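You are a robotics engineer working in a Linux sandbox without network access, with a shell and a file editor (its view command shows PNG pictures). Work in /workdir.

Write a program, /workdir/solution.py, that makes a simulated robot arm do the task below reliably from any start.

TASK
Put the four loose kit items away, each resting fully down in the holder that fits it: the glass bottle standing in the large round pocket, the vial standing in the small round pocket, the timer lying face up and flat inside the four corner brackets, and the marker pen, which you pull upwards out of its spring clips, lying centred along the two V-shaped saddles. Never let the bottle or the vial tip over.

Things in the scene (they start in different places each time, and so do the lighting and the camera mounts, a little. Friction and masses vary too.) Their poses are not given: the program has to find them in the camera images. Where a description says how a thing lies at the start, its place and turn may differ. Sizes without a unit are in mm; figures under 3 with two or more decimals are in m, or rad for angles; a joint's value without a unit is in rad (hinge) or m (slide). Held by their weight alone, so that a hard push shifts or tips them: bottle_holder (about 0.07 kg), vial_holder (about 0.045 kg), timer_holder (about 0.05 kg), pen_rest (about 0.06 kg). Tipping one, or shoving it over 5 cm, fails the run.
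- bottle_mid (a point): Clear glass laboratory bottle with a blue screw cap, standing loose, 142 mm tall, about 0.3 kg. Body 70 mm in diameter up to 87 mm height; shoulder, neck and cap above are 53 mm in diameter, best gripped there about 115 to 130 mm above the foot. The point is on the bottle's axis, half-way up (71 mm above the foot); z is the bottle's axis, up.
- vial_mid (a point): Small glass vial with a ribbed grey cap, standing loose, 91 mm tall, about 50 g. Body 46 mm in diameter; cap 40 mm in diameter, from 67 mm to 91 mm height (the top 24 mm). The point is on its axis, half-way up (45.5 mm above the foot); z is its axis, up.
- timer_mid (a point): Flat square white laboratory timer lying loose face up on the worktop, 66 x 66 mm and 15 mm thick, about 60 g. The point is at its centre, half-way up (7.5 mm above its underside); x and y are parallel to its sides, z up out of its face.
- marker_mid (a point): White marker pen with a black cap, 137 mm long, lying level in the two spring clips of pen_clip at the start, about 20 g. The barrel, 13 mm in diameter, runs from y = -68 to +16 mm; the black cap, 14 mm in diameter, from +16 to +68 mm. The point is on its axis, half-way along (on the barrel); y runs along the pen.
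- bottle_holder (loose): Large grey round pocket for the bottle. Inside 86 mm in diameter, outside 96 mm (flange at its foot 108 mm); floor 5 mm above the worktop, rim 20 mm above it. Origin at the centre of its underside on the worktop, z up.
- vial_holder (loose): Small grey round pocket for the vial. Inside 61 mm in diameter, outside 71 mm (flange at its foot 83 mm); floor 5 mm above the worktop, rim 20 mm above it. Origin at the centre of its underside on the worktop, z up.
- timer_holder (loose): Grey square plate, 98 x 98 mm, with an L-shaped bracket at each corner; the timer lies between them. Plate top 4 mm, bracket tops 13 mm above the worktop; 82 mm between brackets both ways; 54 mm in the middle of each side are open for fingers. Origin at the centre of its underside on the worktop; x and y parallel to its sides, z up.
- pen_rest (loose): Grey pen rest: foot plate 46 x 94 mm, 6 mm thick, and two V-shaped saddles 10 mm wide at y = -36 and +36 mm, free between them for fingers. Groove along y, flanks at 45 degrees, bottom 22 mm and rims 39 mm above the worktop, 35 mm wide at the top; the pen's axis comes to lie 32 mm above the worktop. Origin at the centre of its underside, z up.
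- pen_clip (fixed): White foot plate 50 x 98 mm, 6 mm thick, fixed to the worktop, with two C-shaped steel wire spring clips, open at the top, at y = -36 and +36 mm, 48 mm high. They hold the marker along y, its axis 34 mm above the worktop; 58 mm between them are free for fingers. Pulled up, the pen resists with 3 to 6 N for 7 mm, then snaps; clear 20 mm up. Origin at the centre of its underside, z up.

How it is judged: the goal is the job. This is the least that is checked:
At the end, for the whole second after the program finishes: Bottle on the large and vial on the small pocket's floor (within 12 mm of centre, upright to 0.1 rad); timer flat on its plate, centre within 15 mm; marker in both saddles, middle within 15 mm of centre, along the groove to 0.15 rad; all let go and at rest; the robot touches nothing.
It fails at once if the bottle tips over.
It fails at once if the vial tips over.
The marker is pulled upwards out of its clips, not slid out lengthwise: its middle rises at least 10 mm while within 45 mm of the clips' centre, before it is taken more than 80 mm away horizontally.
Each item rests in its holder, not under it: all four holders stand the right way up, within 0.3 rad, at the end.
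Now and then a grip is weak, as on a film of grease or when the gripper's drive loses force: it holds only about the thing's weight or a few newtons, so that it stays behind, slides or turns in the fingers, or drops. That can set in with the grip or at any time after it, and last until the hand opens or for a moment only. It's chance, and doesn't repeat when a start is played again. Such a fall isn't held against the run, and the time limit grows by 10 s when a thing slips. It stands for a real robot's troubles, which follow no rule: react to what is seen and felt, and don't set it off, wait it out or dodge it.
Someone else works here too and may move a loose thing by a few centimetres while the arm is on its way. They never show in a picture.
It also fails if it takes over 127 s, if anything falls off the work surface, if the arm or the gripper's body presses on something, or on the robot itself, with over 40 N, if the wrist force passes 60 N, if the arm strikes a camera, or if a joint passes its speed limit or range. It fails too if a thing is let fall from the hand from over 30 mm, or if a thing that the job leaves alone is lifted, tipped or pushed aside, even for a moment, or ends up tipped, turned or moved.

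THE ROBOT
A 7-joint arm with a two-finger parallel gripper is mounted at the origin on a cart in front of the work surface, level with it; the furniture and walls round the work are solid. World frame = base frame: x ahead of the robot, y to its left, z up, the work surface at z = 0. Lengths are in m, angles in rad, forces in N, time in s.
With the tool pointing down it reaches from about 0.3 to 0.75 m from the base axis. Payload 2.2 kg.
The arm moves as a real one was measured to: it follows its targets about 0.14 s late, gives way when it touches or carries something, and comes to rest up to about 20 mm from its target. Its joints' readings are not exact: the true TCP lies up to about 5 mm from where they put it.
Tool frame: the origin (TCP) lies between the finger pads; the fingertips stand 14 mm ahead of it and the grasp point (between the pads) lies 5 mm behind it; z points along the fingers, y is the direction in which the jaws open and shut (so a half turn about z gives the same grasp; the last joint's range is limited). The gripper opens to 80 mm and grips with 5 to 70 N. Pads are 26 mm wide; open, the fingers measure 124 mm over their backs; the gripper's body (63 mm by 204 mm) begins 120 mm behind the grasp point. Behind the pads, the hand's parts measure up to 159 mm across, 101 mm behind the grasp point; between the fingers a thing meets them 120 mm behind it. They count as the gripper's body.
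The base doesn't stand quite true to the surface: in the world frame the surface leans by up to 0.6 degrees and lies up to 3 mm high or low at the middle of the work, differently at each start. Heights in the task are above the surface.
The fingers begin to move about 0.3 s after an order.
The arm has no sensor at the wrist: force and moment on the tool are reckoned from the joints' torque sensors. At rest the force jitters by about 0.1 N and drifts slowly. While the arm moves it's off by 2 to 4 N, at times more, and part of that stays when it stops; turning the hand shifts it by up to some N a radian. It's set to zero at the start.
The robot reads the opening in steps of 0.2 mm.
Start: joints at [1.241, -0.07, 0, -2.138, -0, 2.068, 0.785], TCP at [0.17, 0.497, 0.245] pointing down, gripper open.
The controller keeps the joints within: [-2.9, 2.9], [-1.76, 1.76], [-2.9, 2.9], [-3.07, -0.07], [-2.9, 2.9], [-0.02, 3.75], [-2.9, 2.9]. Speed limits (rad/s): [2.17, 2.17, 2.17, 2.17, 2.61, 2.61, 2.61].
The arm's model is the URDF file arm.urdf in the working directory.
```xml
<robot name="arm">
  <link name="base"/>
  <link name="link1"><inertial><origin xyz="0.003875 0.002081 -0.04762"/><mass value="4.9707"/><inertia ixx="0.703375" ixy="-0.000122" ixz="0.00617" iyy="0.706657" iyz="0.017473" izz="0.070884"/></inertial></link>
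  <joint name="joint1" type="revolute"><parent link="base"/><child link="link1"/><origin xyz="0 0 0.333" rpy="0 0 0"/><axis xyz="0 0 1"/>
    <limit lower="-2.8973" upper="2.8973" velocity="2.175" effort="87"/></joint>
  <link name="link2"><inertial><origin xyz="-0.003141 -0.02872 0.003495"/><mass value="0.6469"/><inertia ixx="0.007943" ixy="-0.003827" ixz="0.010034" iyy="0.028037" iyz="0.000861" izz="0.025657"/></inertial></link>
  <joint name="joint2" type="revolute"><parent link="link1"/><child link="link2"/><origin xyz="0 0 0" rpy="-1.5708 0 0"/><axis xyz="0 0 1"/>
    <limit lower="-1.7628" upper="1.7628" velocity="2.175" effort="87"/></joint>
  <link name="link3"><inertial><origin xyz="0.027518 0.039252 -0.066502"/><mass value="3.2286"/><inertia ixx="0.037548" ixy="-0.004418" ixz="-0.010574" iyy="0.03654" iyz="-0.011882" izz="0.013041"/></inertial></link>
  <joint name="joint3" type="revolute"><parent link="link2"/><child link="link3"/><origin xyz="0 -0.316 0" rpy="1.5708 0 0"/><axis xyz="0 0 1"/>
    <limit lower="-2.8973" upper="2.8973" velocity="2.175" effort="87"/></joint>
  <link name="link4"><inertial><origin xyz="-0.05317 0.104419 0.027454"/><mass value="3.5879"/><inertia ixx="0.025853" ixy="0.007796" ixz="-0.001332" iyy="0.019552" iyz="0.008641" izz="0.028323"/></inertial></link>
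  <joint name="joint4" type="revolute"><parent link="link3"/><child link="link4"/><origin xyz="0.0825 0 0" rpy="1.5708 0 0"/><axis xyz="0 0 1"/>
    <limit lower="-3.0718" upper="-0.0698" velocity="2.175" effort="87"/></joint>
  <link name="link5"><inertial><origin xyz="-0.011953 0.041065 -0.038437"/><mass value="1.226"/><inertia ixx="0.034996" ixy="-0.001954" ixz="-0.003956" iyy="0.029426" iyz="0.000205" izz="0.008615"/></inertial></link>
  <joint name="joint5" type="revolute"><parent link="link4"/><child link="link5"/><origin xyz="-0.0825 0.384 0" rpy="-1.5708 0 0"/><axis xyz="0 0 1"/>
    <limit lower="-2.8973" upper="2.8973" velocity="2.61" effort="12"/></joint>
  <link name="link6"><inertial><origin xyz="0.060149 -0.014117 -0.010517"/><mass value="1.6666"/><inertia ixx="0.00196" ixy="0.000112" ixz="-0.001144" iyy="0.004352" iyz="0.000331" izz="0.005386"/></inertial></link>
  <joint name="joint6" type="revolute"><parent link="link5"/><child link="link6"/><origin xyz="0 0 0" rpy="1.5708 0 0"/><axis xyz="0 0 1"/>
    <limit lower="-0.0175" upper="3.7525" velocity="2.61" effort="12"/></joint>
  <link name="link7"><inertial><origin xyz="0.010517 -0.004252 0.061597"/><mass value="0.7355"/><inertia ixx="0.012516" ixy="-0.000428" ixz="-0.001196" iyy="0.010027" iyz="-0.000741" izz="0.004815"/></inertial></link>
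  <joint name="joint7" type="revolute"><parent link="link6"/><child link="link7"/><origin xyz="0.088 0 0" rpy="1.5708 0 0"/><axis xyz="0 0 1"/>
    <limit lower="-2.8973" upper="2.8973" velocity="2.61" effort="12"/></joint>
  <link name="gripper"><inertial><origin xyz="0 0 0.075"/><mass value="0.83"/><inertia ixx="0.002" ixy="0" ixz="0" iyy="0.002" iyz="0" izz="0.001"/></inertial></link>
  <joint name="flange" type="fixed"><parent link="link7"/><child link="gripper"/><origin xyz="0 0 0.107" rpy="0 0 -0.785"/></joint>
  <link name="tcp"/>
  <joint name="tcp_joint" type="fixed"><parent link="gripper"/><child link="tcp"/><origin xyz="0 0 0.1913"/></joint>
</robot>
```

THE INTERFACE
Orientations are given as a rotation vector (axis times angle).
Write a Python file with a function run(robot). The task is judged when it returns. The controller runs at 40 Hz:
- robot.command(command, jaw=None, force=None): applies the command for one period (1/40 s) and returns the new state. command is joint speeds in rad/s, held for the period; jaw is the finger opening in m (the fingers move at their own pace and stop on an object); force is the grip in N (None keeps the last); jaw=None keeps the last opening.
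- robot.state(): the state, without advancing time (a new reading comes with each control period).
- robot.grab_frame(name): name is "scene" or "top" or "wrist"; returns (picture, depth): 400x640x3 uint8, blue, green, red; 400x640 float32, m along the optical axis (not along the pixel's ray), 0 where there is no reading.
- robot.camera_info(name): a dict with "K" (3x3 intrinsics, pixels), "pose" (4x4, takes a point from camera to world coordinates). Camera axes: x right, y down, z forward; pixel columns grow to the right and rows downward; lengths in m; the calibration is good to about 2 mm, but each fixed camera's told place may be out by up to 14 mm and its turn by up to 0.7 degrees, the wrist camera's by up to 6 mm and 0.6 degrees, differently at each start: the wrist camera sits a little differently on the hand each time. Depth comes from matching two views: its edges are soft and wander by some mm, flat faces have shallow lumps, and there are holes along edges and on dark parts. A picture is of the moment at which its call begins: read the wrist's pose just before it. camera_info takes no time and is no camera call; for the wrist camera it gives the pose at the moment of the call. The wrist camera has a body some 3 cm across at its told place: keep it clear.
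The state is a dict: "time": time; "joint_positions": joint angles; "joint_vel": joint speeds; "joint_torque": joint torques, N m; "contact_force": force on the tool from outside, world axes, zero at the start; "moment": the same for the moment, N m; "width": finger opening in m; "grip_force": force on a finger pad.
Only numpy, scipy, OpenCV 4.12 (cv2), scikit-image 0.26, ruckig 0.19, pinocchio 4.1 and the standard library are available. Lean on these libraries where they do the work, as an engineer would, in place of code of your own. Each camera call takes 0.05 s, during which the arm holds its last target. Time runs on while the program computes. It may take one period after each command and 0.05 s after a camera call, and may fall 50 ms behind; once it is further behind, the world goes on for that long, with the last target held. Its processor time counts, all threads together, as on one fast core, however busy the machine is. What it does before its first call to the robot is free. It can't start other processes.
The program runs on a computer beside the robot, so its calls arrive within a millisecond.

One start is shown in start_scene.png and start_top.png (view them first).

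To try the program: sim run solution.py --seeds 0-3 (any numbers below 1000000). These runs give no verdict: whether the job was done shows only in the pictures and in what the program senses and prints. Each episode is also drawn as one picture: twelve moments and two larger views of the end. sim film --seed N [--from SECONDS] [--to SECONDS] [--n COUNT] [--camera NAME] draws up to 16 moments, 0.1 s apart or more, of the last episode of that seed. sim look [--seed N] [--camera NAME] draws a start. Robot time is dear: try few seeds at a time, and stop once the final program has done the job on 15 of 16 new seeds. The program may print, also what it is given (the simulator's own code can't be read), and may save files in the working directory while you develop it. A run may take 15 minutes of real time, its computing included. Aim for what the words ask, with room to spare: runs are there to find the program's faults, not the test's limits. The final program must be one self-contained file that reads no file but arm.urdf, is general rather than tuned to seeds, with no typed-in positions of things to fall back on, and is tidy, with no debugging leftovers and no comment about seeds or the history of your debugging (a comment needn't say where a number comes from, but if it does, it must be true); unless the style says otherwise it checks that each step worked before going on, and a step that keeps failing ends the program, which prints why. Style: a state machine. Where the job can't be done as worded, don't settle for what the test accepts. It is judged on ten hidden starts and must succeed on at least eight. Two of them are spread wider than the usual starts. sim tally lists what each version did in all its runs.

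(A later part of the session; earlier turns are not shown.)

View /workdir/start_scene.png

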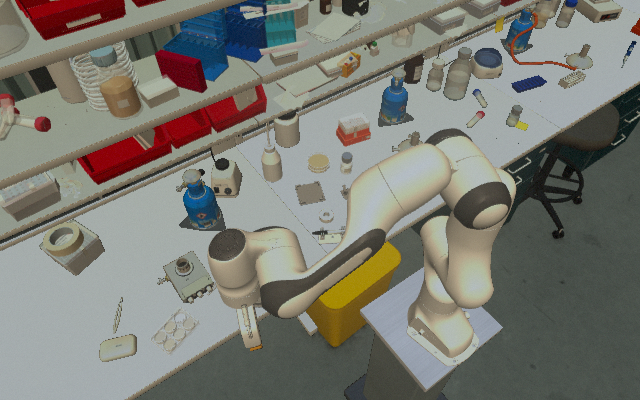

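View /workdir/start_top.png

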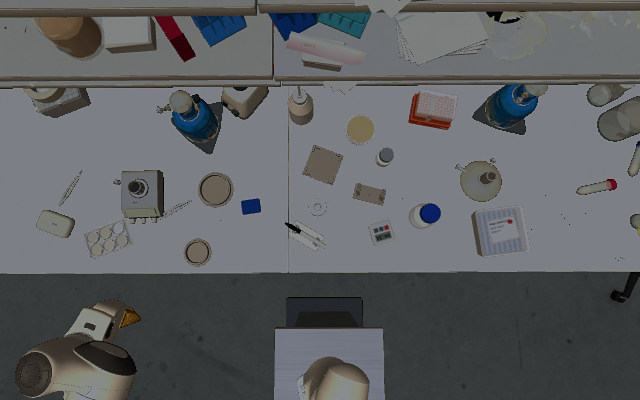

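```bash
cd /workdir; cat > solution.py <<'E'
"""Put the bottle, the vial, the timer and the marker away in their holders.

Things are found by matching their shapes to height maps from the wrist camera:
first in a survey of the bench, then close up before every grasp and placement.
A state machine (class Job) does the work and checks each step.

A hand pose is (x, y, z, yaw, lean) of the TCP, with the fingers pointing down
but for a lean about the jaws' axis. Units are m, rad, N and s.
"""
import itertools
import os
from dataclasses import dataclass
from enum import Enum, auto

import cv2
import numpy as np
import pinocchio as pin
from ruckig import InputParameter, Ruckig, Trajectory
from scipy.optimize import least_squares
from scipy.spatial import cKDTree
from scipy.spatial.transform import Rotation

cv2.setNumThreads(1)

DT = 1 / 40
TIP = 0.014                 # fingertips ahead of the TCP
PAD = 0.013                 # half the width of a pad
OPEN = 0.080
REACH = (0.30, 0.76)        # from the base axis, fingers pointing down
TWIST = (-1.8, 3.35)        # hand yaw less bearing that keeps the last joint in range


class Failure(Exception):
    """The job cannot go on."""


def wrap(angle, period=2 * np.pi):
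    return (angle + period / 2) % period - period / 2


def turn(angle):
    c, s = np.cos(angle), np.sin(angle)
    return np.array([[c, -s], [s, c]])


def hand_rotation(pose):
    """Tool-to-world rotation matrix of a hand pose, or of an array of them."""
    yaw, lean = pose[..., 3], pose[..., 4]
    return Rotation.from_euler("ZXY", np.stack([yaw, np.full_like(yaw, np.pi), lean], -1)).as_matrix()


def at_height(pose, z):
    return np.r_[pose[:2], z, pose[3:]]


# ------------------------------------------------------------------ the kit

@dataclass(frozen=True)
class Item:
    name: str
    holder: str
    height: float       # underside to top
    width: float        # between the pads
    opening: float      # of the jaws on the way in and out
    force: float        # of the grip
    tips: float         # fingertips above the underside, when gripped
    seat: float         # underside above the bench, when in the holder
    play: float         # how far off the holder's centre still counts as put away


ITEMS = (
    Item("marker", "pen_rest", 0.013, 0.013, 0.040, 50, -0.012, 0.0255, 0.008),
    Item("timer", "timer_holder", 0.015, 0.066, OPEN, 35, 0.003, 0.004, 0.011),
    Item("vial", "vial_holder", 0.091, 0.040, OPEN, 30, 0.068, 0.005, 0.009),
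    Item("bottle", "bottle_holder", 0.142, 0.053, OPEN, 50, 0.110, 0.005, 0.009),
)

CELL = 0.002            # of a height map
YAW_STEP = np.pi / 60


class Shape:
    """The outline of a thing and the heights that a map shows on and around it.

    half is a radius, or the half length and half width. parts(u, v) takes
    coordinates along and across the thing, in mm, and lists (region, lowest
    height, highest height, role). The role is "own" for the thing's surface,
    "inside" for surface that an item may cover, and "around" for places where
    the thing is not. A ridge is matched by its height above its surroundings.
    """

    def __init__(self, half, height, period, parts, ridge=False):
        self.half, self.height, self.period, self.ridge = np.atleast_1d(half), height, period, ridge
        self.radius = float(np.linalg.norm(self.half))
        self.margin = int((self.radius + 0.014) / CELL)
        size = 2 * self.margin + 1
        fine = (np.indices((2 * size, 2 * size)) - size + 0.5) * CELL * 500
        self.templates = []
        for k in range(max(1, round(period / YAW_STEP))):
            u, v = np.tensordot(turn(-k * YAW_STEP), fine, 1)
            regions = [cv2.resize(p[0].astype(np.float32), (size, size), interpolation=cv2.INTER_AREA)
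                       for p in parts(u, v)]
            self.templates.append([r / r.sum() for r in regions])
        self.bands = [(low / 1000, high / 1000, role) for _, low, high, role in parts(u, v)]

    def covers(self, xy, place, grow=0.0):
        """Which of the points lie within the outline, grown all round."""
        local = (xy - place.xy) @ turn(place.yaw)
        if len(self.half) == 1:
            return np.hypot(local[..., 0], local[..., 1]) < self.radius + grow
        return (np.abs(local) < self.half + grow).all(-1)

    def solid(self, place, grow=0.0):
        """Points that fill the thing, from the bench up to its top."""
        spans = np.resize(self.half, 2) + grow
        u, v = (np.linspace(-s, s, int(s / 0.004) + 2) for s in spans)
        xy = np.stack(np.meshgrid(u, v), -1).reshape(-1, 2) @ turn(place.yaw).T + place.xy
        xy = xy[self.covers(xy, place, grow + 0.001)]
        return columns(np.c_[xy, np.full(len(xy), place.top)]) + [0, 0, place.bench]


def columns(tops, step=0.012):
    """The points, each repeated downwards as far as the bench."""
    below = tops[None] - np.arange(0, tops[:, 2].max(initial=step), step)[:, None, None] * [0, 0, 1]
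    return below[below[..., 2] > 0]


def between(value, low, high):
    return (value > low) & (value < high)


def cap_parts(radius, top):
    def parts(u, v):
        r = np.hypot(u, v)
        return [(r < radius, top - 7, top + 26, "own"),
                (between(r, radius + 1, radius + 10), -10, top - 7, "around")]
    return parts


def pocket_parts(radius):
    def parts(u, v):
        r = np.hypot(u, v) - radius
        return [(between(r, 0, 5), 11, 26, "own"),
                (r < -3, 2.5, 10, "inside"),
                (between(r, 7, 12), -10, 11, "around"),
                (between(r, 13, 19), -10, 2.5, "around")]
    return parts


def timer_parts(u, v):
    far = np.maximum(abs(u), abs(v))
    return [(far < 33, 11, 32, "own"), (between(far, 34, 41), -10, 11, "around")]


def plate_parts(u, v):
    far, near = np.maximum(abs(u), abs(v)), np.minimum(abs(u), abs(v))
    return [(between(far, 41, 46) & (near > 27), 7.5, 17, "own"),
            (between(far, 41, 49) & (near < 24), 2, 7.5, "own"),
            (far < 38, 2, 7.5, "inside"),
            (between(far, 51, 59), -10, 2, "around")]


def marker_parts(u, v):
    u, v = abs(u), abs(v)
    return [((u < 68) & (v < 6), 6, 70, "own"),
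            ((u < 68) & between(v, 8, 14) & ~between(u, 25, 47), -10, 6, "around"),
            (between(u, 69, 79) & (v < 7), -10, 6, "around")]


def rest_parts(u, v):
    u, v = abs(u), abs(v)
    return [(between(u, 31, 41) & (v < 17), 14, 45, "own"),
            ((u < 27) & between(v, 10, 23), 3, 11, "own"),
            ((u < 27) & (v < 10), 3, 11, "inside"),
            ((u < 56) & between(v, 9, 32) & ((u > 49) | (v > 25)), -10, 3, "around")]


SHAPES = {
    "marker": Shape((0.0685, 0.007), 0.013, np.pi, marker_parts, ridge=True),
    "bottle": Shape(0.035, 0.142, 0, cap_parts(26.5, 142)),
    "vial": Shape(0.023, 0.091, 0, cap_parts(20, 91)),
    "timer": Shape((0.033, 0.033), 0.015, np.pi / 2, timer_parts),
    "bottle_holder": Shape(0.054, 0.020, 0, pocket_parts(43)),
    "vial_holder": Shape(0.0415, 0.020, 0, pocket_parts(30.5)),
    "timer_holder": Shape((0.049, 0.049), 0.013, np.pi / 2, plate_parts),
    "pen_rest": Shape((0.047, 0.023), 0.039, np.pi, rest_parts),
}
CLIP = Shape((0.049, 0.025), 0.048, 0, lambda u, v: [])


@dataclass
class Place:
    """Where a thing was seen."""
    xy: np.ndarray
    yaw: float
    top: float          # above the bench
    bench: float        # z of the bench there
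    score: float = 0.0  # of the match, up to 1
    tilt: float = 0.0   # of its top


# --------------------------------------------------------------- perception

def fit_plane(points, tolerances):
    """z = a x + b y + c through the points, dropping outliers ever more strictly."""
    design = np.c_[points[:, :2], np.ones(len(points))].astype(float)
    plane = np.array([0, 0, np.median(points[:, 2])])
    for tolerance in tolerances:
        near = np.abs(design @ plane - points[:, 2]) < tolerance
        if near.sum() > 10:
            plane = np.linalg.lstsq(design[near], points[near, 2], rcond=None)[0]
    return plane


def unproject(depth, K, transform):
    rows, cols = np.indices(depth.shape, dtype=np.float32)
    fx, fy, cx, cy = np.float32([K[0, 0], K[1, 1], K[0, 2], K[1, 2]])
    return cv2.transform(cv2.merge([(cols - cx) / fx * depth, (rows - cy) / fy * depth, depth]), transform[:3])


def sound_depth(depth, jump):
    """Pixels with a reading that is not smeared across an edge (jump is a share of the depth)."""
    kernel = np.ones((3, 3), np.uint8)
    nearest = cv2.erode(np.where(depth > 0, depth, np.float32(10)), kernel)
    return (depth > 0) & (cv2.dilate(depth, kernel) - nearest < jump * depth)


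def grown(mask, pixels):
    return cv2.dilate(mask.astype(np.uint8), np.ones((2 * pixels + 1,) * 2, np.uint8)) > 0


def peak_shift(before, peak, after):
    """Where the parabola through three equally spaced samples has its top."""
    bend = before - 2 * peak + after
    return float(np.clip((before - after) / (2 * bend), -0.5, 0.5)) if bend < 0 else 0.0


@dataclass
class Shot:
    """What the wrist camera delivered, and the hand at that moment."""
    image: np.ndarray
    depth: np.ndarray
    tool: np.ndarray
    width: float


class View:
    """A shot as points (x, y, height above the bench), without the fingers."""

    def __init__(self, shot, camera):
        self.image = shot.image
        self.in_tool = unproject(shot.depth, camera.K, camera.mount)
        x, y, z = cv2.split(self.in_tool)
        gap = np.abs(y) - shot.width / 2
        fingers = (np.abs(x) < PAD + 0.005) & (z < TIP + 0.003) & between(gap, -0.003, 0.012 + 0.35 * (TIP - z))
        self.good = sound_depth(shot.depth, 0.05) & ~grown(fingers & (shot.depth > 0), 3)
        self.points = cv2.transform(self.in_tool, shot.tool[:3])
        sample = self.points[::5, ::5][self.good[::5, ::5]]
        sample = sample[np.abs(sample[:, 2]) < 0.02]
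        if len(sample) < 200:
            raise Failure("the wrist camera does not see the bench")
        self.plane = fit_plane(sample, (0.005, 0.003, 0.002, 0.0015))
        self.points[..., 2] -= cv2.transform(self.points, np.r_[self.plane[:2], 0, self.plane[2]][None])

    def on(self, shape, place, grow, low, high):
        """Pixels within a thing's outline and a range of heights."""
        mask = between(self.points[..., 2], low, high)
        mask[mask] = shape.covers(self.points[mask][:, :2], place, grow)
        return mask


class HeightMap:
    """Heights above the bench on a grid, NaN where nothing was seen."""

    def __init__(self, views, low, high):
        self.origin = np.asarray(low, float)
        size = np.ceil((np.asarray(high) - self.origin) / CELL).astype(int)
        layers = np.full((len(views), *size), np.nan, np.float32)
        for layer, view in zip(layers, views):
            x, y, z = cv2.split(view.points)
            i, j = (np.rint((c - np.float32(o)) / CELL).astype(int) for c, o in zip((x, y), self.origin))
            keep = view.good & between(i, -1, size[0]) & between(j, -1, size[1]) & (z > -0.01)
            np.fmax.at(layer.reshape(-1), i[keep] * size[1] + j[keep], z[keep])
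        middle = np.isfinite(layers).sum(0) // 2
        self.heights = np.take_along_axis(np.sort(layers, 0), middle[None], 0)[0]
        self.xy = np.moveaxis(np.indices(size), 0, -1) * CELL + self.origin
        self.plane = np.mean([view.plane for view in views], 0)

    def ridges(self):
        kernel = cv2.getStructuringElement(cv2.MORPH_ELLIPSE, (13, 13))
        return self.heights - cv2.dilate(cv2.erode(np.nan_to_num(self.heights, nan=1), kernel), kernel)

    def match(self, shape, allowed, occupied=False, stride=2):
        """The best place for a shape with its centre on an allowed cell.

        A cell at the right height counts for the shape, one at a wrong height
        against it, and an unseen one not at all.
        """
        heights = self.ridges() if shape.ridge else self.heights
        evidence = {}
        for k, (low, high, role) in enumerate(shape.bands):
            if not (occupied and role == "inside"):
                right = between(heights, low, high)
                cells = (right & (role != "around")).astype(np.float32) - (np.isfinite(heights) & ~right)
                evidence[k] = cv2.GaussianBlur(cells, (0, 0), 1.0)
        full = sum(shape.bands[k][2] != "around" for k in evidence)
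        count = len(shape.templates)
        peaks = {}

        def peak(step):
            if step % count not in peaks:
                score = sum(cv2.filter2D(cells, -1, shape.templates[step % count][k], borderType=cv2.BORDER_CONSTANT)
                            for k, cells in evidence.items()) / full
                i, j = np.add(np.unravel_index(np.where(allowed, score, -9)[1:-1, 1:-1].argmax(),
                                               np.subtract(score.shape, 2)), 1)
                shift = [peak_shift(*score[i - 1:i + 2, j]), peak_shift(*score[i, j - 1:j + 2])]
                peaks[step % count] = float(score[i, j]), self.xy[i, j] + np.multiply(shift, CELL)
            return peaks[step % count]

        best = max(range(0, count, stride), key=lambda s: peak(s)[0])
        best = max(range(best - stride + 1, best + stride), key=lambda s: peak(s)[0])
        score, xy = peak(best)
        yaw = (best + peak_shift(peak(best - 1)[0], score, peak(best + 1)[0])) * YAW_STEP
        return Place(xy, yaw, shape.height, float(self.plane @ [*xy, 1]), score)

    def measure_top(self, shape, place):
        """Fill in how high the top of an item is, and how it slopes."""
        low, high, _ = shape.bands[0]
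        on = shape.covers(self.xy, place, -0.004) & between(self.heights, low, high)
        if on.sum() < 20:
            place.score = 0.0
            return
        points = np.c_[(self.xy[on] - place.xy) @ turn(place.yaw), self.heights[on]]
        if shape.ridge:
            points[:, 1] = 0
        plane = fit_plane(points, (0.03, 0.008, 0.004, 0.002))
        place.top, place.tilt = float(plane[2]), float(np.hypot(*plane[:2]))


class WristCamera:
    def __init__(self, arm):
        self.arm = arm
        info = arm.robot.camera_info("wrist")
        self.K = info["K"]
        self.mount = np.linalg.inv(arm.tool()) @ info["pose"]

    def shoot(self):
        self.arm.read()
        tool, width = self.arm.tool(), self.arm.width
        image, depth = self.arm.robot.grab_frame("wrist")
        self.arm.read()
        return Shot(image, depth, tool, width)

    def look(self):
        return View(self.shoot(), self)

    def project(self, points, shift):
        seen = (points - self.mount[:3, 3] - shift) @ self.mount[:3, :3] @ self.K.T
        return seen[:, :2] / seen[:, 2:]

    def calibrate(self, shots):
        """Shift the camera's told place until the open fingertips are where it sees them."""
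        blue = cv2.GaussianBlur(np.max([s.image[..., 0] for s in shots], 0).astype(np.float32), (0, 0), 0.7)
        marks = np.array([[x, side * OPEN / 2, TIP] for side in (-1, 1) for x in (PAD, 0)])
        corners = np.rint(self.project(marks[::2], 0)).astype(int)
        seen = []
        for side, (col, row) in zip((-1, 1), corners):
            patch = blue[row - 20:row + 50, col - 25:col + 26][:, ::side]
            level = cv2.threshold(patch.astype(np.uint8), 0, 1, cv2.THRESH_OTSU)[0]
            level = (np.median(patch[patch <= level]) + np.median(patch[patch > level])) / 2
            _, labels = cv2.connectedComponents((patch < level).astype(np.uint8))
            top = (labels == labels[-1, -1]).any(1).argmax()
            drop = -np.gradient(patch[top + 9:top + 28], axis=1)
            edges = [k + peak_shift(*line[k - 1:k + 2]) for line, k in zip(drop, drop[:, 1:-1].argmax(1) + 1)]
            seen += [row - 20 + top - 1.5, col + side * (np.median(edges) - 25)]
        fit = least_squares(lambda shift: self.project(marks, shift)[range(4), [1, 0, 1, 0]] - seen, np.zeros(3))
        if np.linalg.norm(fit.x) > 0.012 or np.abs(fit.fun).max() > 2.5:
            raise Failure("the fingertips are not where the wrist camera should see them")
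        self.mount[:3, 3] += fit.x
        return fit.x


class Grip:
    """An item in the hand, and a watch on whether it stays as it was gripped."""

    def __init__(self, item, place, arm, camera):
        self.item, self.arm, self.camera = item, arm, camera
        shot = camera.shoot()
        view, pose = View(shot, camera), arm.pose()
        self.width = arm.width
        self.along = float(((place.xy - pose[:2]) @ turn(pose[3]))[0])  # the jaws centre it the other way
        self.hang = pose[2] - (place.bench + place.top - item.height)   # TCP above the underside
        self.slide = self.tilt = 0.0
        top = view.on(SHAPES[item.name], place, 0.003, place.top - 0.005, place.top + 0.005) & view.good
        self.pixels = ~grown(~(top | (shot.depth == 0)), 2) & top
        self.depth = shot.depth[self.pixels]
        self.points = view.in_tool[self.pixels]
        self.last_look = arm.time

    def lost(self):
        return self.arm.width < self.width - min(0.010, self.width / 2)

    def weak(self):
        return self.arm.state["grip_force"] < 0.4 * self.item.force

    def measure(self):
        """See how far the item has slid down and turned since it was gripped."""
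        depth = self.camera.shoot().depth[self.pixels]
        self.last_look = self.arm.time
        valid = depth > 0
        rays = self.points[valid] - self.camera.mount[:3, 3]
        sunk = rays[:, 2] * (depth[valid] / self.depth[valid] - 1)
        if valid.sum() < 30 or abs(np.median(sunk)) > 0.04:
            self.slide = 0.04
            return
        x = self.points[valid, 0] - self.along
        slope, _, slide = fit_plane(np.c_[x, 0 * x, sunk], (0.02, 0.008, 0.004))
        self.slide, self.tilt = float(slide), float(np.arctan(slope))

    def failing(self):
        """Check the grip by feel, and five times a second by sight."""
        if self.lost() or self.weak():
            return True
        if self.arm.time - self.last_look > 0.14:
            self.measure()
        return abs(self.slide) > 0.005 or abs(self.tilt) > 0.12

    def pose_over(self, xy, yaw, lean, underside):
        """The hand pose that brings the item's centre over xy and its underside to a given z."""
        return np.r_[xy - turn(yaw)[:, 0] * self.along, underside + self.hang + self.slide, yaw, lean]

    def place(self, pose, bench):
        """Where the item is with the hand at a pose."""
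        top = pose[2] - self.hang - self.slide + self.item.height - bench
        return Place(pose[:2] + turn(pose[3])[:, 0] * self.along, pose[3], top, bench)


# ------------------------------------------------------------------- motion

@dataclass(frozen=True)
class Pace:
    speed: float
    accel: float
    spin: float


TRAVEL = Pace(0.40, 1.2, 1.6)
CARRY = Pace(0.22, 0.6, 1.1)
NEAR = Pace(0.08, 0.5, 0.8)
FEEL = Pace(0.025, 0.3, 0.5)


def progress(distance, pace, angle=0.0):
    """A smooth run from 0 to 1, one value a period, over a distance and a turn."""
    length = max(abs(distance), abs(angle) * pace.speed / pace.spin, 1e-4)
    task, result = InputParameter(1), Trajectory(1)
    task.current_position, task.target_position = [0], [length]
    task.max_velocity, task.max_acceleration, task.max_jerk = [pace.speed], [pace.accel], [8 * pace.accel]
    Ruckig(1).calculate(task, result)
    times = np.linspace(0, result.duration, int(result.duration / DT) + 2)
    return np.array([result.at_time(t)[0][0] for t in times]) / length


class Arm:
    """Tracks hand poses, making up for the joints' friction and lag."""

    # An approximate model of the arm's own impedance controller, checked against recorded motion.
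    JOINT_STIFFNESS = np.diag([40, 30, 50, 25, 35, 25, 10.0])
    JOINT_DAMPING = np.diag([4.5, 6, 5.5, 5.5, 3, 2, 1.0])
    FLANGE_STIFFNESS = np.array([400] * 3 + [15] * 3)
    FLANGE_DAMPING = np.array([37] * 3 + [2] * 3)
    FRICTION = np.array([1.0, 1.35, 0.9, 0.7, 1.0, 0.45, 0.4])
    LAG = 0.09
    SPEED_LIMIT = 0.75 * np.array([2.17] * 4 + [2.61] * 3)
    SOLVED = [0, 1, 3, 4, 5, 6]     # the third joint stays put, which keeps the elbow up

    def __init__(self, robot):
        self.model = pin.buildModelFromUrdf(URDF)
        self.data = self.model.createData()
        self.tcp, self.flange = self.model.getFrameId("tcp"), self.model.getFrameId("gripper")
        self.robot = robot
        self.read()
        self.sent = self.joints.copy()      # the controller's target
        self.goal = np.zeros(5)
        self.restart()

    def read(self, state=None):
        self.state = state or self.robot.state()
        self.time, self.width = self.state["time"], self.state["width"]
        self.joints = np.array(self.state["joint_positions"])

    def restart(self):
        """Take where the arm is as where it should be."""
        self.goal = self.pose()
        self.wanted, self.expected = self.joints.copy(), self.joints.copy()
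        self.integral = np.zeros(7)
        self.stepped = self.time - DT

    def tool(self):
        pin.framesForwardKinematics(self.model, self.data, self.joints)
        return self.data.oMf[self.tcp].homogeneous.copy()

    def pose(self):
        tool = self.tool()
        yaw = np.arctan2(tool[0, 1], -tool[1, 1])
        lean = np.arcsin(tool[:2, 2] @ turn(yaw)[:, 0])
        return np.r_[tool[:3, 3], self.goal[3] + wrap(yaw - self.goal[3]), lean]

    def solve(self, pose):
        target, q = pin.SE3(hand_rotation(pose), pose[:3].copy()), self.wanted.copy()
        for _ in range(3):
            jacobian = pin.computeFrameJacobian(self.model, self.data, q, self.tcp, pin.LOCAL)
            pin.framesForwardKinematics(self.model, self.data, q)
            q[self.SOLVED] += np.linalg.solve(jacobian[:, self.SOLVED],
                                              pin.log6(self.data.oMf[self.tcp].actInv(target)).vector)
        if (q < self.model.lowerPositionLimit + 0.02).any() or (q > self.model.upperPositionLimit - 0.02).any():
            raise Failure(f"the hand cannot reach {pose.round(3)}")
        return q

    def send(self, target, **jaws):
        speeds = (target - self.sent) / DT
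        speeds /= max(1.0, np.abs(speeds / self.SPEED_LIMIT).max())
        self.sent = self.sent + speeds * DT
        self.read(self.robot.command(speeds, **jaws))

    def step(self, pose):
        """One control period towards a pose."""
        elapsed = max(self.time - self.stepped, DT)
        self.stepped = self.time
        self.expected += (self.wanted - self.expected) * (1 - np.exp(-elapsed / (self.LAG + DT / 2)))
        wanted = self.solve(pose)
        speed = (wanted - self.wanted) / elapsed
        self.goal, self.wanted = pose, wanted
        error = self.expected - self.joints
        self.integral = np.clip(self.integral + 2.5 * error * DT, -0.05, 0.05)
        jacobian = pin.computeFrameJacobian(self.model, self.data, wanted, self.flange, pin.LOCAL_WORLD_ALIGNED)
        stiffness = self.JOINT_STIFFNESS + jacobian.T * self.FLANGE_STIFFNESS @ jacobian
        damping = self.JOINT_DAMPING + jacobian.T * self.FLANGE_DAMPING @ jacobian
        torque = damping @ speed + 0.8 * self.FRICTION * np.tanh((speed + 5 * error) / 0.025)
        self.send(wanted - self.LAG * speed + np.linalg.solve(stiffness, torque) + 0.5 * error + self.integral)

    def follow(self, path, stop=None):
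        """Follow a path, one pose a period. False if stop() cut it short."""
        self.read()
        index = 0
        while index < len(path) - 1:
            before = self.time
            self.step(path[index])
            if stop and stop():
                return False
            index += int(np.clip(round((self.time - before) / DT), 1, 3))
        self.step(path[-1])
        return True

    def settle(self, tolerance=0.0012, patience=0.8, stop=None):
        """Wait for the hand to come to rest at its goal. False if stop() came first."""
        deadline = self.time + patience
        while self.time < deadline:
            self.step(self.goal)
            if stop and stop():
                return False
            if (np.linalg.norm(self.pose()[:3] - self.goal[:3]) < tolerance
                    and np.abs(self.state["joint_vel"]).max() < 0.04):
                break
        return True

    def line(self, pose, pace, stop=None):
        change = pose - self.goal
        run = progress(np.linalg.norm(change[:3]), pace, np.abs(change[3:]).max())
        return self.follow(self.goal + run[:, None] * change, stop)

    def relax(self):
        """Stay put and stop pushing."""
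        self.send(self.joints)
        self.restart()

    def descend(self, z, pace, limit, stop=None):
        """Go straight down to z. True if the hand met something on the way, or stop() fired."""
        forces = [self.state["contact_force"][2]]
        for _ in range(3):
            self.step(self.goal)
            forces.append(self.state["contact_force"][2])
        free = np.mean(forces)

        def met():
            forces.append(self.state["contact_force"][2])
            return np.mean(forces[-3:]) - free > limit or bool(stop and stop())

        if self.line(at_height(self.goal, z), pace, met) and self.settle(stop=met):
            return False
        self.relax()
        return True

    def jaws(self, width, force=None, wait=True):
        """Order an opening and wait until the fingers are there or have stopped on something."""
        self.send(self.sent, jaw=width, force=force)
        start, widths = self.time, []
        while wait and self.time - start < 2.0 and abs(self.width - width) > 0.0015:
            self.send(self.sent)
            widths.append(self.width)
            if self.time - start > 0.6 and np.ptp(widths[-6:]) < 0.0003:
                break


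# ----------------------------------------------------------------- planning

def hand_spheres(opening):
    """Spheres (x, y, z, radius) in the tool frame that stand for the hand, the camera and the wrist."""
    fingers = [(0, side * (opening / 2 + out), z, radius) for side in (-1, 1) for out, z, radius in
               ((0.004, 0.002, 0.012), (0.008, -0.016, 0.014), (0.011, -0.036, 0.016),
                (0.015, -0.058, 0.019), (0.019, -0.082, 0.021), (0.020, -0.106, 0.022))]
    body = [(0, y, z, 0.034) for y in np.linspace(-0.072, 0.072, 5) for z in (-0.155, -0.185)]
    camera = [(0.072, -0.023, -0.175, 0.028), (0.05, 0, -0.19, 0.028)]
    wrist = [(0, 0, z, 0.05) for z in (-0.23, -0.27, -0.31, -0.34)]
    return np.array(fingers + body + camera + wrist)


class Load:
    """Spheres that stand for a gripped item, given upright and relative to the TCP."""

    def __init__(self, grip):
        shape = SHAPES[grip.item.name]
        radius = min(shape.half.min(), shape.height / 2)
        if shape.period:
            u, v = (np.linspace(radius - h, h - radius, int(h / radius)) for h in shape.half)
            centres = [(a, b, radius) for a in u for b in v]
        else:
            ring = np.linspace(0, 2 * np.pi, 6, endpoint=False)
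            centres = [(0, 0, z) for z in np.linspace(radius, shape.height - radius, 4)]
        self.spheres = np.c_[centres, np.full(len(centres), radius)]
        if not shape.period:
            foot = np.c_[0.7 * radius * np.cos(ring), 0.7 * radius * np.sin(ring), np.full((6, 2), 0.3 * radius)]
            self.spheres = np.vstack([self.spheres, foot])
        self.spheres += [grip.along, 0, -grip.hang - grip.slide, 0]


class Obstacles:
    """Distances from the hand, and from what it holds, to a set of points."""

    FAR = 0.04

    def __init__(self, points):
        self.tree = cKDTree(points, balanced_tree=False, compact_nodes=False)

    def gaps(self, poses, spheres):
        centres = poses[:, None, :3] + spheres[:, :3] @ hand_rotation(poses).transpose(0, 2, 1)
        distance, _ = self.tree.query(centres, distance_upper_bound=spheres[:, 3].max() + self.FAR)
        return np.minimum(distance - spheres[:, 3], self.FAR).min(1)

    def clearance(self, poses, opening, load=None):
        gaps = self.gaps(poses, hand_spheres(opening))
        if load:
            gaps = np.minimum(gaps, self.gaps(poses * [1, 1, 1, 1, 0], load.spheres * [1, -1, -1, 1]))
        return gaps


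def route(start, goal, height, curve, pace):
    """Poses, one a period: to a height, along a curve of xy points, and to the goal's height."""
    arc = np.r_[0, np.linalg.norm(np.diff(curve, axis=0), axis=1).cumsum()] + np.linspace(0, 1e-9, len(curve))
    twists = [pose[3] - np.arctan2(pose[1], pose[0]) for pose in (start, goal)]
    angle = max(abs(twists[1] - twists[0]), 3 * abs(goal[4] - start[4]))
    rise, fall = height - start[2], goal[2] - height
    up, across, down = progress(rise, pace), progress(arc[-1], pace, angle), progress(fall, pace)
    across_from = np.argmax(abs(rise) * (1 - up) < 0.015)
    down_from = across_from + np.argmax(max(arc[-1], 0.1 * angle) * (1 - across) < 0.02)
    ticks = np.arange(max(len(up), across_from + len(across), down_from + len(down)))
    up, across, down = (run[np.clip(ticks - begin, 0, len(run) - 1)]
                        for run, begin in ((up, 0), (across, across_from), (down, down_from)))
    x, y = (np.interp(across * arc[-1], arc, c) for c in curve.T)
    return np.c_[x, y, start[2] + rise * up + fall * down,
                 np.arctan2(y, x) + twists[0] + (twists[1] - twists[0]) * across,
                 start[4] + (goal[4] - start[4]) * across]


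def curves(start, goal):
    """Smooth ways between two points, from straight to well bent, each with its length."""
    chord = goal - start
    side = turn(np.pi / 2) @ chord / max(np.linalg.norm(chord), 0.2)
    s = np.linspace(0, 1, 40)[:, None]
    for a, b in itertools.product((0, -0.09, 0.09, -0.2, 0.2), repeat=2):
        curve = start + s * chord + 3 * s * (1 - s) * (a * (1 - s) + b * s) * side
        yield curve, np.linalg.norm(np.diff(curve, axis=0), axis=1).sum()


class Bench:
    """What is known of the bench: where the kit is, and what else stands in the way."""

    def __init__(self, overview):
        self.overview = overview    # points from the top camera, which sees the shelves
        self.places = {}
        self.clip = None
        self.clutter = None

    def survey(self, views):
        """Find the whole kit. Returns the names of the things that were not seen."""
        heights = HeightMap(views, (0.25, -0.58), (0.85, 0.58))
        reachable = between(np.linalg.norm(heights.xy, axis=-1), *REACH)
        homes = {item.holder: item.name for item in ITEMS}
        missing = []
        for name, shape in SHAPES.items():
            allowed = reachable & ~CLIP.covers(heights.xy, self.clip, 0.01) if name in homes else reachable
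            if name in homes:
                place = heights.match(shape, allowed, stride=4)
                if place.score < 0.5 and homes[name] in self.places:
                    allowed &= np.linalg.norm(heights.xy - self.places[homes[name]].xy, axis=-1) < 0.06
                    place = heights.match(shape, allowed, occupied=True, stride=4)
            else:
                place = heights.match(shape, allowed, stride=3)
                heights.measure_top(shape, place)
            if self.clip is None:
                self.clip = Place(place.xy, place.yaw, CLIP.height, place.bench)
            if place.score < 0.3:
                missing.append(name)
            else:
                self.places[name] = place
        self.map_clutter(heights)
        return missing

    def map_clutter(self, heights):
        tops = np.nan_to_num(heights.heights)
        tops = cv2.dilate(cv2.medianBlur(tops, 3), np.ones((3, 3), np.uint8))
        seen = np.dstack([heights.xy, tops])[1::3, 1::3].reshape(-1, 3)
        seen = seen[(seen[:, 2] > 0.008) & ~CLIP.covers(seen[:, :2], self.clip, 0.01)]
        high = self.overview
        for name, place in self.places.items():
            seen = seen[~SHAPES[name].covers(seen[:, :2], place, 0.014)]
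            high = high[~SHAPES[name].covers(high[:, :2], place, 0.045) | (high[:, 2] > 0.2)]
        self.clutter = np.vstack([columns(seen) + [0, 0, self.clip.bench], high])

    def obstacles(self, without=()):
        parts = [SHAPES[name].solid(place) for name, place in self.places.items() if name not in without]
        if "clip" not in without:
            parts.append(CLIP.solid(self.clip))
        return Obstacles(np.vstack([self.clutter] + parts))

    def plan(self, start, goal, opening, load=None, without=()):
        """The best path between two hand poses.

        It keeps clear of everything, and wide of the bottle and the vial, which may
        have been moved. A load goes low and over bare bench, where a fall does no harm.
        """
        obstacles = self.obstacles(without)
        tall = [SHAPES[n].solid(self.places[n], 0.03) for n in ("bottle", "vial") if n in self.places and n not in without]
        berth = Obstacles(np.vstack(tall + [np.empty((0, 3))]))
        pace = CARRY if load else TRAVEL
        ends = np.array([start, goal])
        needed = min(0.008, obstacles.clearance(ends, opening, load).min() - 0.003)
        radii = np.linalg.norm(ends[:, :2], axis=1)
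        nearest = min([place.xy[0] for place in self.places.values()] + [start[0], goal[0]]) - 0.005
        lowest = ends[:, 2].min()
        heights = {start[2], goal[2], *np.arange(lowest + 0.025, 0.33, 0.025)}
        options = []
        for curve, length in curves(start[:2], goal[:2]):
            radius = np.linalg.norm(curve, axis=1)
            if (curve[:, 0].min() > nearest and radius.min() > min(0.34, *radii) - 0.005
                    and radius.max() < max(0.72, *radii) + 0.005):
                options += [((length + np.abs(ends[:, 2] - h).sum()) / pace.speed + (25 * (h - lowest) if load else 0),
                             h, curve) for h in heights]
        best_cost, best = np.inf, None
        for tried, (cost, height, curve) in enumerate(sorted(options, key=lambda option: option[0])):
            if cost > best_cost or (best is not None and tried > 120):
                break
            path = route(start, goal, height, curve, pace)
            poses = path[::3]
            gaps = obstacles.clearance(poses, opening, load)
            if gaps.min() < needed:
                continue
            cost += np.sum(np.clip(1 - gaps / 0.025, 0, 1) ** 2)
            cost += 0.3 * np.sum(berth.clearance(poses, opening, load) < 0.005)
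            if load:
                landed = poses.copy()
                landed[:, 2] = self.clip.bench - np.min(load.spheres[:, 2] - load.spheres[:, 3])
                cost += 0.2 * np.sum(obstacles.gaps(landed * [1, 1, 1, 1, 0], load.spheres * [1, -1, -1, 1]) < 0.008)
            if cost < best_cost:
                best_cost, best = cost, path
        if best is None:
            raise Failure(f"no clear way from {start[:3].round(3)} to {goal[:3].round(3)}")
        return best


def yaw_choices(shape, place):
    """The hand yaws, within the last joint's range, that suit a thing."""
    period = shape.period or np.pi / 8
    bearing = np.arctan2(place.xy[1], place.xy[0])
    yaws = place.yaw + period * np.arange(-32, 32)
    return yaws[between(yaws - bearing, *TWIST)]


def overview(robot):
    """Tall things in front of the robot, as the top camera sees them, thinned to a 15 mm grid."""
    info = robot.camera_info("top")
    _, depth = robot.grab_frame("top")
    points = unproject(depth, info["K"], info["pose"])[sound_depth(depth, 0.03)]
    points = points[between(points[:, 0], REACH[0], 0.95) & (np.abs(points[:, 1]) < 0.7) & (points[:, 2] > 0.06)]
    points = np.vstack([points, points - [0, 0, 0.025]])    # shelves have a thickness
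    cells = np.rint(points / 0.015).astype(int) @ [1, 1000, 1000000]
    return points[np.unique(cells, return_index=True)[1]]


# -------------------------------------------------------- the state machine

class State(Enum):
    SURVEY = auto()     # find the kit
    CHOOSE = auto()     # pick the next item
    APPROACH = auto()   # hover over it and see exactly where it is
    GRASP = auto()
    LIFT = auto()
    CARRY = auto()      # to above its holder
    ALIGN = auto()      # see exactly where the holder is
    LOWER = auto()
    SET_DOWN = auto()   # the grip is failing: put the item on the bench
    RELEASE = auto()
    VERIFY = auto()     # see where the item has ended up
    DONE = auto()


class Job:
    # Wrist camera viewpoints that between them cover what the arm can reach.
    VIEWPOINTS = ((0.38, 0.24), (0.52, 0.22), (0.46, 0.0), (0.52, -0.22), (0.38, -0.24))
    SURVEY_HEIGHT = 0.26
    HOVER = 0.03        # fingertips above an item, when looking at it
    OVER_RIM = 0.012    # a carried item above its holder's highest point
    TRIES = 5

    def __init__(self, robot):
        self.arm = Arm(robot)
        self.camera = WristCamera(self.arm)
        self.bench = Bench(overview(robot))
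        self.places = self.bench.places
        self.todo = list(ITEMS)
        self.setbacks = {}
        self.item = self.grip = None
        self.calibrated = False

    def run(self):
        state = State.SURVEY
        while state is not State.DONE:
            state = getattr(self, state.name.lower())()
        self.say("all four items are in their holders")

    def say(self, text):
        print(f"{self.arm.time:6.1f} s  {text}")

    def setback(self, why, state):
        """Note a failed step and go on with the given state, unless it keeps failing."""
        name = self.item.name if self.item else "survey"
        self.setbacks[name] = self.setbacks.get(name, 0) + 1
        if self.setbacks[name] > self.TRIES:
            raise Failure(f"{name}: {why}, after {self.TRIES} earlier setbacks")
        self.say(f"{name}: {why}")
        return state

    # Helpers

    def travel(self, goal, opening):
        self.arm.jaws(opening, wait=False)
        self.arm.follow(self.bench.plan(self.arm.goal, goal, max(opening, self.arm.width)))
        self.arm.settle(0.003)

    def find(self, name, view, within=0.07, occupied=False, threshold=0.25):
        """Look for a thing near where it was last seen, and note its place if it is found."""
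        shape, last = SHAPES[name], self.places[name]
        span = within + (shape.margin + 2) * CELL
        heights = HeightMap([view], last.xy - span, last.xy + span)
        allowed = np.linalg.norm(heights.xy - last.xy, axis=-1) < within
        is_item = any(item.name == name for item in ITEMS)
        if not is_item:
            allowed &= ~CLIP.covers(heights.xy, self.bench.clip)
        place = heights.match(shape, allowed, occupied)
        if is_item:
            heights.measure_top(shape, place)
        if place.score < threshold:
            return None
        moved = np.linalg.norm(place.xy - last.xy)
        if moved > 0.015:
            self.say(f"{name} is {moved * 1000:.0f} mm from where it was expected")
        self.places[name] = place
        return place

    def grasp_height(self, item, place):
        return place.bench + max(place.top - item.height + item.tips, 0.002) + TIP

    def hover_height(self, place):
        return place.bench + place.top + self.HOVER + TIP

    def best_pose(self, item, name, lean, near_yaw):
        """The roomiest hand pose for an item at its own place or at its holder's, and its clearance."""
        place = self.places[name]
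        if name == item.holder:
            place = Place(place.xy, place.yaw, item.seat + item.height, place.bench)
        obstacles = self.bench.obstacles((item.name, item.holder, "clip") if item.name == "marker"
                                         else (item.name, item.holder))
        yaws = yaw_choices(SHAPES[name], place)
        levels = np.linspace(self.grasp_height(item, place), self.hover_height(place), 3)
        poses = np.array([[*place.xy, z, yaw, lean] for yaw in yaws for z in levels])
        gaps = obstacles.clearance(poses, item.opening).reshape(len(yaws), -1).min(1)
        best = np.argmax(gaps - 0.004 * np.abs(yaws - near_yaw))
        return poses[3 * best + 2], gaps[best]

    def plan_grasp(self, item):
        """The pose to hover at and the least clearance of the pick and the placement.

        A bottle or a vial may be taken with the hand leaning, to keep the wrist off the shelves.
        """
        best = None
        for lean in (0.0,) if SHAPES[item.name].period else (0.0, 0.22):
            pick, pick_gap = self.best_pose(item, item.name, lean, self.arm.goal[3])
            gap = min(pick_gap, self.best_pose(item, item.holder, lean, pick[3])[1])
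            if best is None or gap > best[1] + 0.005:
                best = pick, gap
            if gap > 0.03:
                break
        return best

    def aligned(self, name, place):
        """The yaw nearest the hand's that suits a thing."""
        if not SHAPES[name].period:
            return self.arm.goal[3]
        yaw = self.arm.goal[3] + wrap(place.yaw - self.arm.goal[3], SHAPES[name].period)
        return yaw

    def over_holder(self, yaw):
        holder = self.places[self.item.holder]
        return self.grip.pose_over(holder.xy, yaw, self.arm.goal[4], holder.bench + holder.top + self.OVER_RIM)

    def look_past_load(self):
        view = self.camera.look()
        held = self.grip.place(self.arm.pose(), self.places[self.item.holder].bench)
        view.good &= ~grown(view.on(SHAPES[self.item.name], held, 0.012, held.top - self.item.height - 0.004, 1), 3)
        return view

    def slipped(self):
        grip = self.grip
        self.arm.settle(0.004, 0.25)
        if grip.lost():
            return self.setback("slipped out of the fingers", State.RELEASE)
        if grip.weak():
            return self.setback(f"the grip has dropped to {self.arm.state['grip_force']:.0f} N", State.SET_DOWN)
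        return self.setback(f"slid {grip.slide * 1000:.0f} mm and turned {grip.tilt:.2f} rad in the fingers",
                            State.SET_DOWN)

    # States

    def survey(self):
        points = sorted((self.VIEWPOINTS, self.VIEWPOINTS[::-1]), key=lambda p: abs(p[0][1] - self.arm.goal[1]))[0]
        shots = []
        for k, xy in enumerate(points):
            pose = np.r_[xy, self.SURVEY_HEIGHT, 0, 0]
            if k == 0 and self.places:
                self.travel(pose, OPEN)
            else:
                self.arm.line(pose, TRAVEL)
                self.arm.settle(0.01, 0.3)
            shots.append(self.camera.shoot())
        if not self.calibrated:
            shift = self.camera.calibrate(shots)
            self.calibrated = True
            self.say(f"wrist camera sits {np.round(shift * 1000, 1)} mm from its told place")
        missing = self.bench.survey([View(shot, self.camera) for shot in shots])
        if missing:
            return self.setback(f"cannot see {', '.join(missing)} standing on the bench", State.SURVEY)
        return State.CHOOSE

    def choose(self):
        """Take the first item with room to work; a cramped one waits for its neighbours to go."""
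        if not self.todo:
            return State.DONE
        best = None
        for item in self.todo:
            pose, gap = self.plan_grasp(item)
            if best is None or gap > best[2]:
                best = item, pose, gap
            if gap > 0.012:
                break
        self.item, self.hover, gap = best
        if gap < -0.004:
            raise Failure(f"no room for the hand at the {self.item.name} or its holder")
        self.say(f"{self.item.name}: next, with {gap * 1000:.0f} mm of room")
        return State.APPROACH

    def approach(self):
        item = self.item
        self.travel(self.hover, item.opening)
        for _ in range(3):
            last = self.places[item.name]
            place = self.find(item.name, self.camera.look())
            if place is None:
                return self.setback("not where it was last seen", State.SURVEY)
            shift = np.linalg.norm(place.xy - last.xy)
            if shift > 0.015:
                return State.CHOOSE
            self.arm.line(np.r_[place.xy, self.hover_height(place), self.aligned(item.name, place), self.hover[4]], NEAR)
            self.arm.settle(0.002)
            if shift < 0.006:
                return State.GRASP
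        return self.setback("will not keep still", State.CHOOSE)

    def grasp(self):
        item, arm = self.item, self.arm
        place, hover = self.places[item.name], arm.goal
        z = self.grasp_height(item, place)
        arm.descend(z, NEAR, 6)
        problem = None
        if arm.pose()[2] > z + 0.005:
            problem = "the fingers met something on the way down"
        else:
            now = self.find(item.name, self.camera.look(), threshold=0.15)
            if now is None or np.linalg.norm(now.xy - arm.pose()[:2]) > 0.007:
                problem = "not between the fingers"
        if problem is None:
            arm.jaws(0.0, item.force)
            self.grip = Grip(item, place, arm, self.camera)
            if abs(arm.width - item.width) > 0.007:
                problem = f"the jaws closed to {arm.width * 1000:.0f} mm"
            elif self.grip.weak():
                problem = f"the grip is only {arm.state['grip_force']:.0f} N"
            else:
                return State.LIFT
            arm.jaws(item.opening)
        arm.line(hover, NEAR)
        return self.setback(problem, State.CHOOSE)

    def lift(self):
        """Straight up, which also pulls the marker out of its clips."""
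        arm, place = self.arm, self.places[self.item.name]
        rise = 0.035 if self.item.name == "marker" else self.places[self.item.holder].top + self.OVER_RIM
        if not (arm.line(at_height(arm.goal, arm.goal[2] + rise), NEAR, self.grip.failing)
                and arm.settle(0.003, 0.5, self.grip.failing)):
            return self.slipped()
        return State.CARRY

    def carry(self):
        item, arm = self.item, self.arm
        pose, _ = self.best_pose(item, item.holder, arm.goal[4], arm.goal[3])
        path = self.bench.plan(arm.goal, self.over_holder(pose[3]), item.width, Load(self.grip), (item.name,))
        if not (arm.follow(path, self.grip.failing) and arm.settle(0.003, 0.5, self.grip.failing)):
            return self.slipped()
        return State.ALIGN

    def align(self):
        item, arm = self.item, self.arm
        for _ in range(4):
            last = self.places[item.holder]
            holder = self.find(item.holder, self.look_past_load(), threshold=0.15)
            if holder is None:      # it may be hidden behind the load: look from further back
                goal = arm.goal + np.r_[-0.06 * turn(arm.goal[3])[:, 0], 0.02, 0, 0]
                arm.follow(self.bench.plan(arm.goal, goal, item.width, Load(self.grip), (item.name,)))
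                arm.settle(0.003)
                if self.find(item.holder, self.look_past_load(), 0.09) is None:
                    return self.setback("its holder is not where it was last seen", State.SET_DOWN)
                return self.setback("its holder was out of sight", State.CARRY)
            shift = np.linalg.norm(holder.xy - last.xy)
            if shift > 0.015:
                return State.CARRY
            arm.line(self.over_holder(self.aligned(item.holder, holder)), NEAR)
            if not arm.settle(stop=self.grip.failing):
                return self.slipped()
            if shift < 0.006:
                return State.LOWER
        return self.setback("its holder will not keep still", State.CARRY)

    def lower(self):
        item, arm = self.item, self.arm
        holder, above = self.places[item.holder], arm.goal
        seated = holder.bench + item.seat + self.grip.hang
        touched = arm.descend(seated - 0.008, FEEL, 5)
        self.grip.measure()
        gap = arm.pose()[2] - seated - self.grip.slide
        self.say(f"{item.name}: stopped {gap * 1000:.1f} mm above its seat, touched {touched}")
        if gap > 0.005 and not self.grip.lost():
            arm.line(above, NEAR)
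            arm.settle(0.003)
            return self.setback(f"caught {gap * 1000:.0f} mm above its seat", State.ALIGN)
        return State.RELEASE

    def set_down(self):
        arm = self.arm
        bench = self.places[self.item.holder].bench
        arm.descend(bench + max(self.grip.hang - 0.003, TIP + 0.001), NEAR, 5)
        return State.RELEASE

    def release(self):
        item, arm = self.item, self.arm
        held = self.grip.place(arm.pose(), self.places[item.holder].bench)
        held.top = max(held.top, item.height)
        arm.jaws(item.opening)
        if arm.width < item.opening - 0.004:
            return self.setback("the jaws will not open", State.RELEASE)
        self.places[item.name], self.grip = held, None
        arm.line(at_height(arm.goal, max(arm.goal[2], self.hover_height(held))), NEAR)
        arm.settle(0.003)
        return State.VERIFY

    def verify(self):
        item = self.item
        view = self.camera.look()
        place = self.find(item.name, view)
        if place is None:
            return self.setback("out of sight after letting go", State.SURVEY)
        holder = self.places[item.holder]
        if np.linalg.norm(place.xy - holder.xy) > 0.05:
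            return State.CHOOSE
        holder = self.find(item.holder, view, 0.03, occupied=True, threshold=0.15) or holder
        off = np.linalg.norm(place.xy - holder.xy)
        high = place.top - item.height - item.seat
        askew = abs(wrap(place.yaw - holder.yaw, SHAPES[item.name].period)) if SHAPES[item.name].period else 0.0
        report = (f"{off * 1000:.1f} mm off centre, {high * 1000:.1f} mm above its seat, "
                  f"tilted {place.tilt:.2f} and turned {askew:.2f} rad")
        if off > item.play or abs(high) > 0.0035 or place.tilt > 0.08 or askew > 0.12:
            return self.setback(f"not in its holder: {report}", State.CHOOSE)
        self.say(f"{item.name}: put away, {report}")
        self.todo.remove(item)
        return State.CHOOSE


URDF = "arm.urdf"


def run(robot):
    try:
        Job(robot).run()
    except Failure as failure:
        print(f"Giving up: {failure}.")
E
cat > dev/rec.py <<'E'
import sys,os,pickle,traceback,numpy as np,time
sys.path.insert(0,'/workdir')
import solution as S
class Proxy:
    def __init__(s,r): s.r=r;s.log=[];s.shots=[];s.job=None;s.events=[]
    def command(s,c,**k):
        st=s.r.command(c,**k);a=s.job.arm if s.job else None
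        if a: s.log.append((st,a.goal.copy(),a.expected.copy(),a.sent.copy()))
        return st
    def __getattr__(s,n): return getattr(s.r,n)
def run(robot):
    P=Proxy(robot);J=S.Job(P);P.job=J;cur=['']
    mount0=J.camera.mount.copy()
    sh=J.camera.shoot
    def shoot():
        x=sh();P.shots.append((J.arm.time,cur[0],sys._getframe(1).f_code.co_name,x));return x
    J.camera.shoot=shoot
    f0=J.find
    def find(name,view,*a,**k):
        p=f0(name,view,*a,**k);P.events.append((J.arm.time,'find',name,p,len(P.shots)-1));return p
    J.find=find
    def wrapstate(n):
        f=getattr(J,n)
        def g():
            cur[0]=n;P.events.append((J.arm.time,'state',n,dict(J.places),J.item))
            r=f()
            if n=='survey' and MODE=='survey':
                print({k:(v.xy.round(3).tolist(),round(v.score,2)) for k,v in J.places.items()});touch(J);return S.State.DONE
            return r
        setattr(J,n,g)
    for st in S.State:
        if st.name!='DONE': wrapstate(st.name.lower())
    try: J.run()
    except Exception: print(traceback.format_exc())
    shots=[(t,a,b,dict(vars(x)) if b!='measure' or i%4==0 else None) for i,(t,a,b,x) in enumerate(P.shots)]
    conv=lambda p: dict(vars(p)) if p is not None else None
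    ev=[(e[0],e[1],e[2],conv(e[3]),e[4]) if e[1]=='find' else (e[0],e[1],e[2],{k:conv(v) for k,v in e[3].items()},e[4] and e[4].name) for e in P.events]
    name='%s_%06d'%(MODE,int(time.time()*1e4)%1000000+os.getpid()%7);print('saved',name)
    pickle.dump(dict(log=P.log,shots=shots,events=ev,K=J.camera.K,mount0=mount0,mount=J.camera.mount,overview=J.bench.overview),open(f'/workdir/data/{name}.pkl','wb'))
def touch(J):
    # touch bare bench with the fingertips to check the camera's z calibration
    ob=J.bench.obstacles();P=np.array([[x,y,.014,0,0] for x in np.arange(.4,.56,.02) for y in np.arange(-.3,.3,.02)])
    g=ob.clearance(P,.08);p=P[np.argmax(g-.01*abs(P[:,1]+.2))];J.travel(S.at_height(p,.05),.08)
    v=J.camera.look();b=v.plane@[*p[:2],1];J.arm.descend(b+.022,S.NEAR,6);t=J.arm.descend(b,S.Pace(.01,.3,.5),3);J.arm.jaws(.08,wait=False)
    v=J.camera.look();q=J.arm.pose();print('touch',t,'tip gap by hover look %.1f, by look at contact %.1f'%((q[2]-.014-b)*1e3,(q[2]-.014-v.plane@[*q[:2],1])*1e3))
MODE='full'
E
sed "s/^MODE='full'/MODE='survey'/" dev/rec.py > dev/rec_survey.py; time python -c "import solution"; sim run dev/rec_survey.py --seeds 3-6
```

```text
seed 3: ran (14.16 s, 1.63 s of it while the program computed)
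  peaks (forces smoothed over 0.04 s; joint_speed as a share of its limit): {'wrist_N': 3.29, 'joint_speed': 0.46}; upsets: ['bottle was moved 25 mm at 3.6 s']
  printed:
       6.5 s  wrist camera sits [-1.7  0.1  5.7] mm from its told place
    {'marker': ([0.385, 0.282], 0.44), 'bottle': ([0.458, -0.081], 0.74), 'vial': ([0.502, 0.342], 0.8), 'timer': ([0.661, -0.204], 0.81), 'bottle_holder': ([0.408, 0.137], 0.7), 'vial_holder': ([0.574, -0.093], 0.73), 'timer_holder': ([0.486, -0.219], 0.76), 'pen_rest': ([0.615, 0.144], 0.86)}
    touch True tip gap by hover look 0.6, by look at contact 0.9
      12.9 s  all four items are in their holders
    saved survey_627933
seed 4: ran (14.03 s, 1.66 s of it while the program computed)
  peaks (forces smoothed over 0.04 s; joint_speed as a share of its limit): {'wrist_N': 6.01, 'joint_speed': 0.46}
  printed:
       6.3 s  wrist camera sits [-2.5  0.  -1.6] mm from its told place
    {'marker': ([0.653, 0.284], 0.56), 'bottle': ([0.415, 0.191], 0.78), 'vial': ([0.423, -0.094], 0.77), 'timer': ([0.389, -0.33], 0.8), 'bottle_holder': ([0.376, 0.316], 0.6), 'vial_holder': ([0.623, 0.168], 0.7), 'timer_holder': ([0.55, -0.258], 0.8), 'pen_rest': ([0.532, -0.103], 0.83)}
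    touch True tip gap by hover look 3.0, by look at contact 2.8
      12.7 s  all four items are in their holders
    saved survey_628413
seed 5: ran (14.22 s, 1.7 s of it while the program computed)
  peaks (forces smoothed over 0.04 s; joint_speed as a share of its limit): {'wrist_N': 3.23, 'joint_speed': 0.46}
  printed:
       6.5 s  wrist camera sits [-5.7 -1.4  0.6] mm from its told place
    {'marker': ([0.48, -0.09], 0.65), 'bottle': ([0.527, -0.288], 0.82), 'vial': ([0.601, 0.029], 0.76), 'timer': ([0.541, 0.344], 0.8), 'bottle_holder': ([0.576, -0.14], 0.75), 'vial_holder': ([0.419, 0.416], 0.67), 'timer_holder': ([0.621, 0.199], 0.78), 'pen_rest': ([0.383, 0.268], 0.74)}
    touch True tip gap by hover look 0.3, by look at contact 0.5
      12.9 s  all four items are in their holders
    saved survey_630407
seed 6: ran (14.07 s, 1.62 s of it while the program computed)
  peaks (forces smoothed over 0.04 s; joint_speed as a share of its limit): {'wrist_N': 4.76, 'joint_speed': 0.48}
  printed:
       6.3 s  wrist camera sits [-1.  -1.7  6.9] mm from its told place
       6.3 s  survey: cannot see marker standing on the bench
    {'bottle': ([0.658, 0.214], 0.82), 'vial': ([0.664, 0.021], 0.8), 'timer': ([0.647, -0.261], 0.8), 'bottle_holder': ([0.514, -0.194], 0.76), 'vial_holder': ([0.598, 0.4], 0.72), 'timer_holder': ([0.38, -0.233], 0.79), 'pen_rest': ([0.419, 0.076], 0.85)}
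    touch True tip gap by hover look 1.0, by look at contact 1.0
      12.8 s  all four items are in their holders
    saved survey_630055
seed 3 drawn, picture: /workdir/pics/film_8_3.png
seed 4 drawn, picture: /workdir/pics/film_8_4.png
seed 5 drawn, picture: /workdir/pics/film_8_5.png
seed 6 drawn, picture: /workdir/pics/film_8_6.png
4 run

real	0m0.498s
user	0m0.937s
sys	0m0.082s
```

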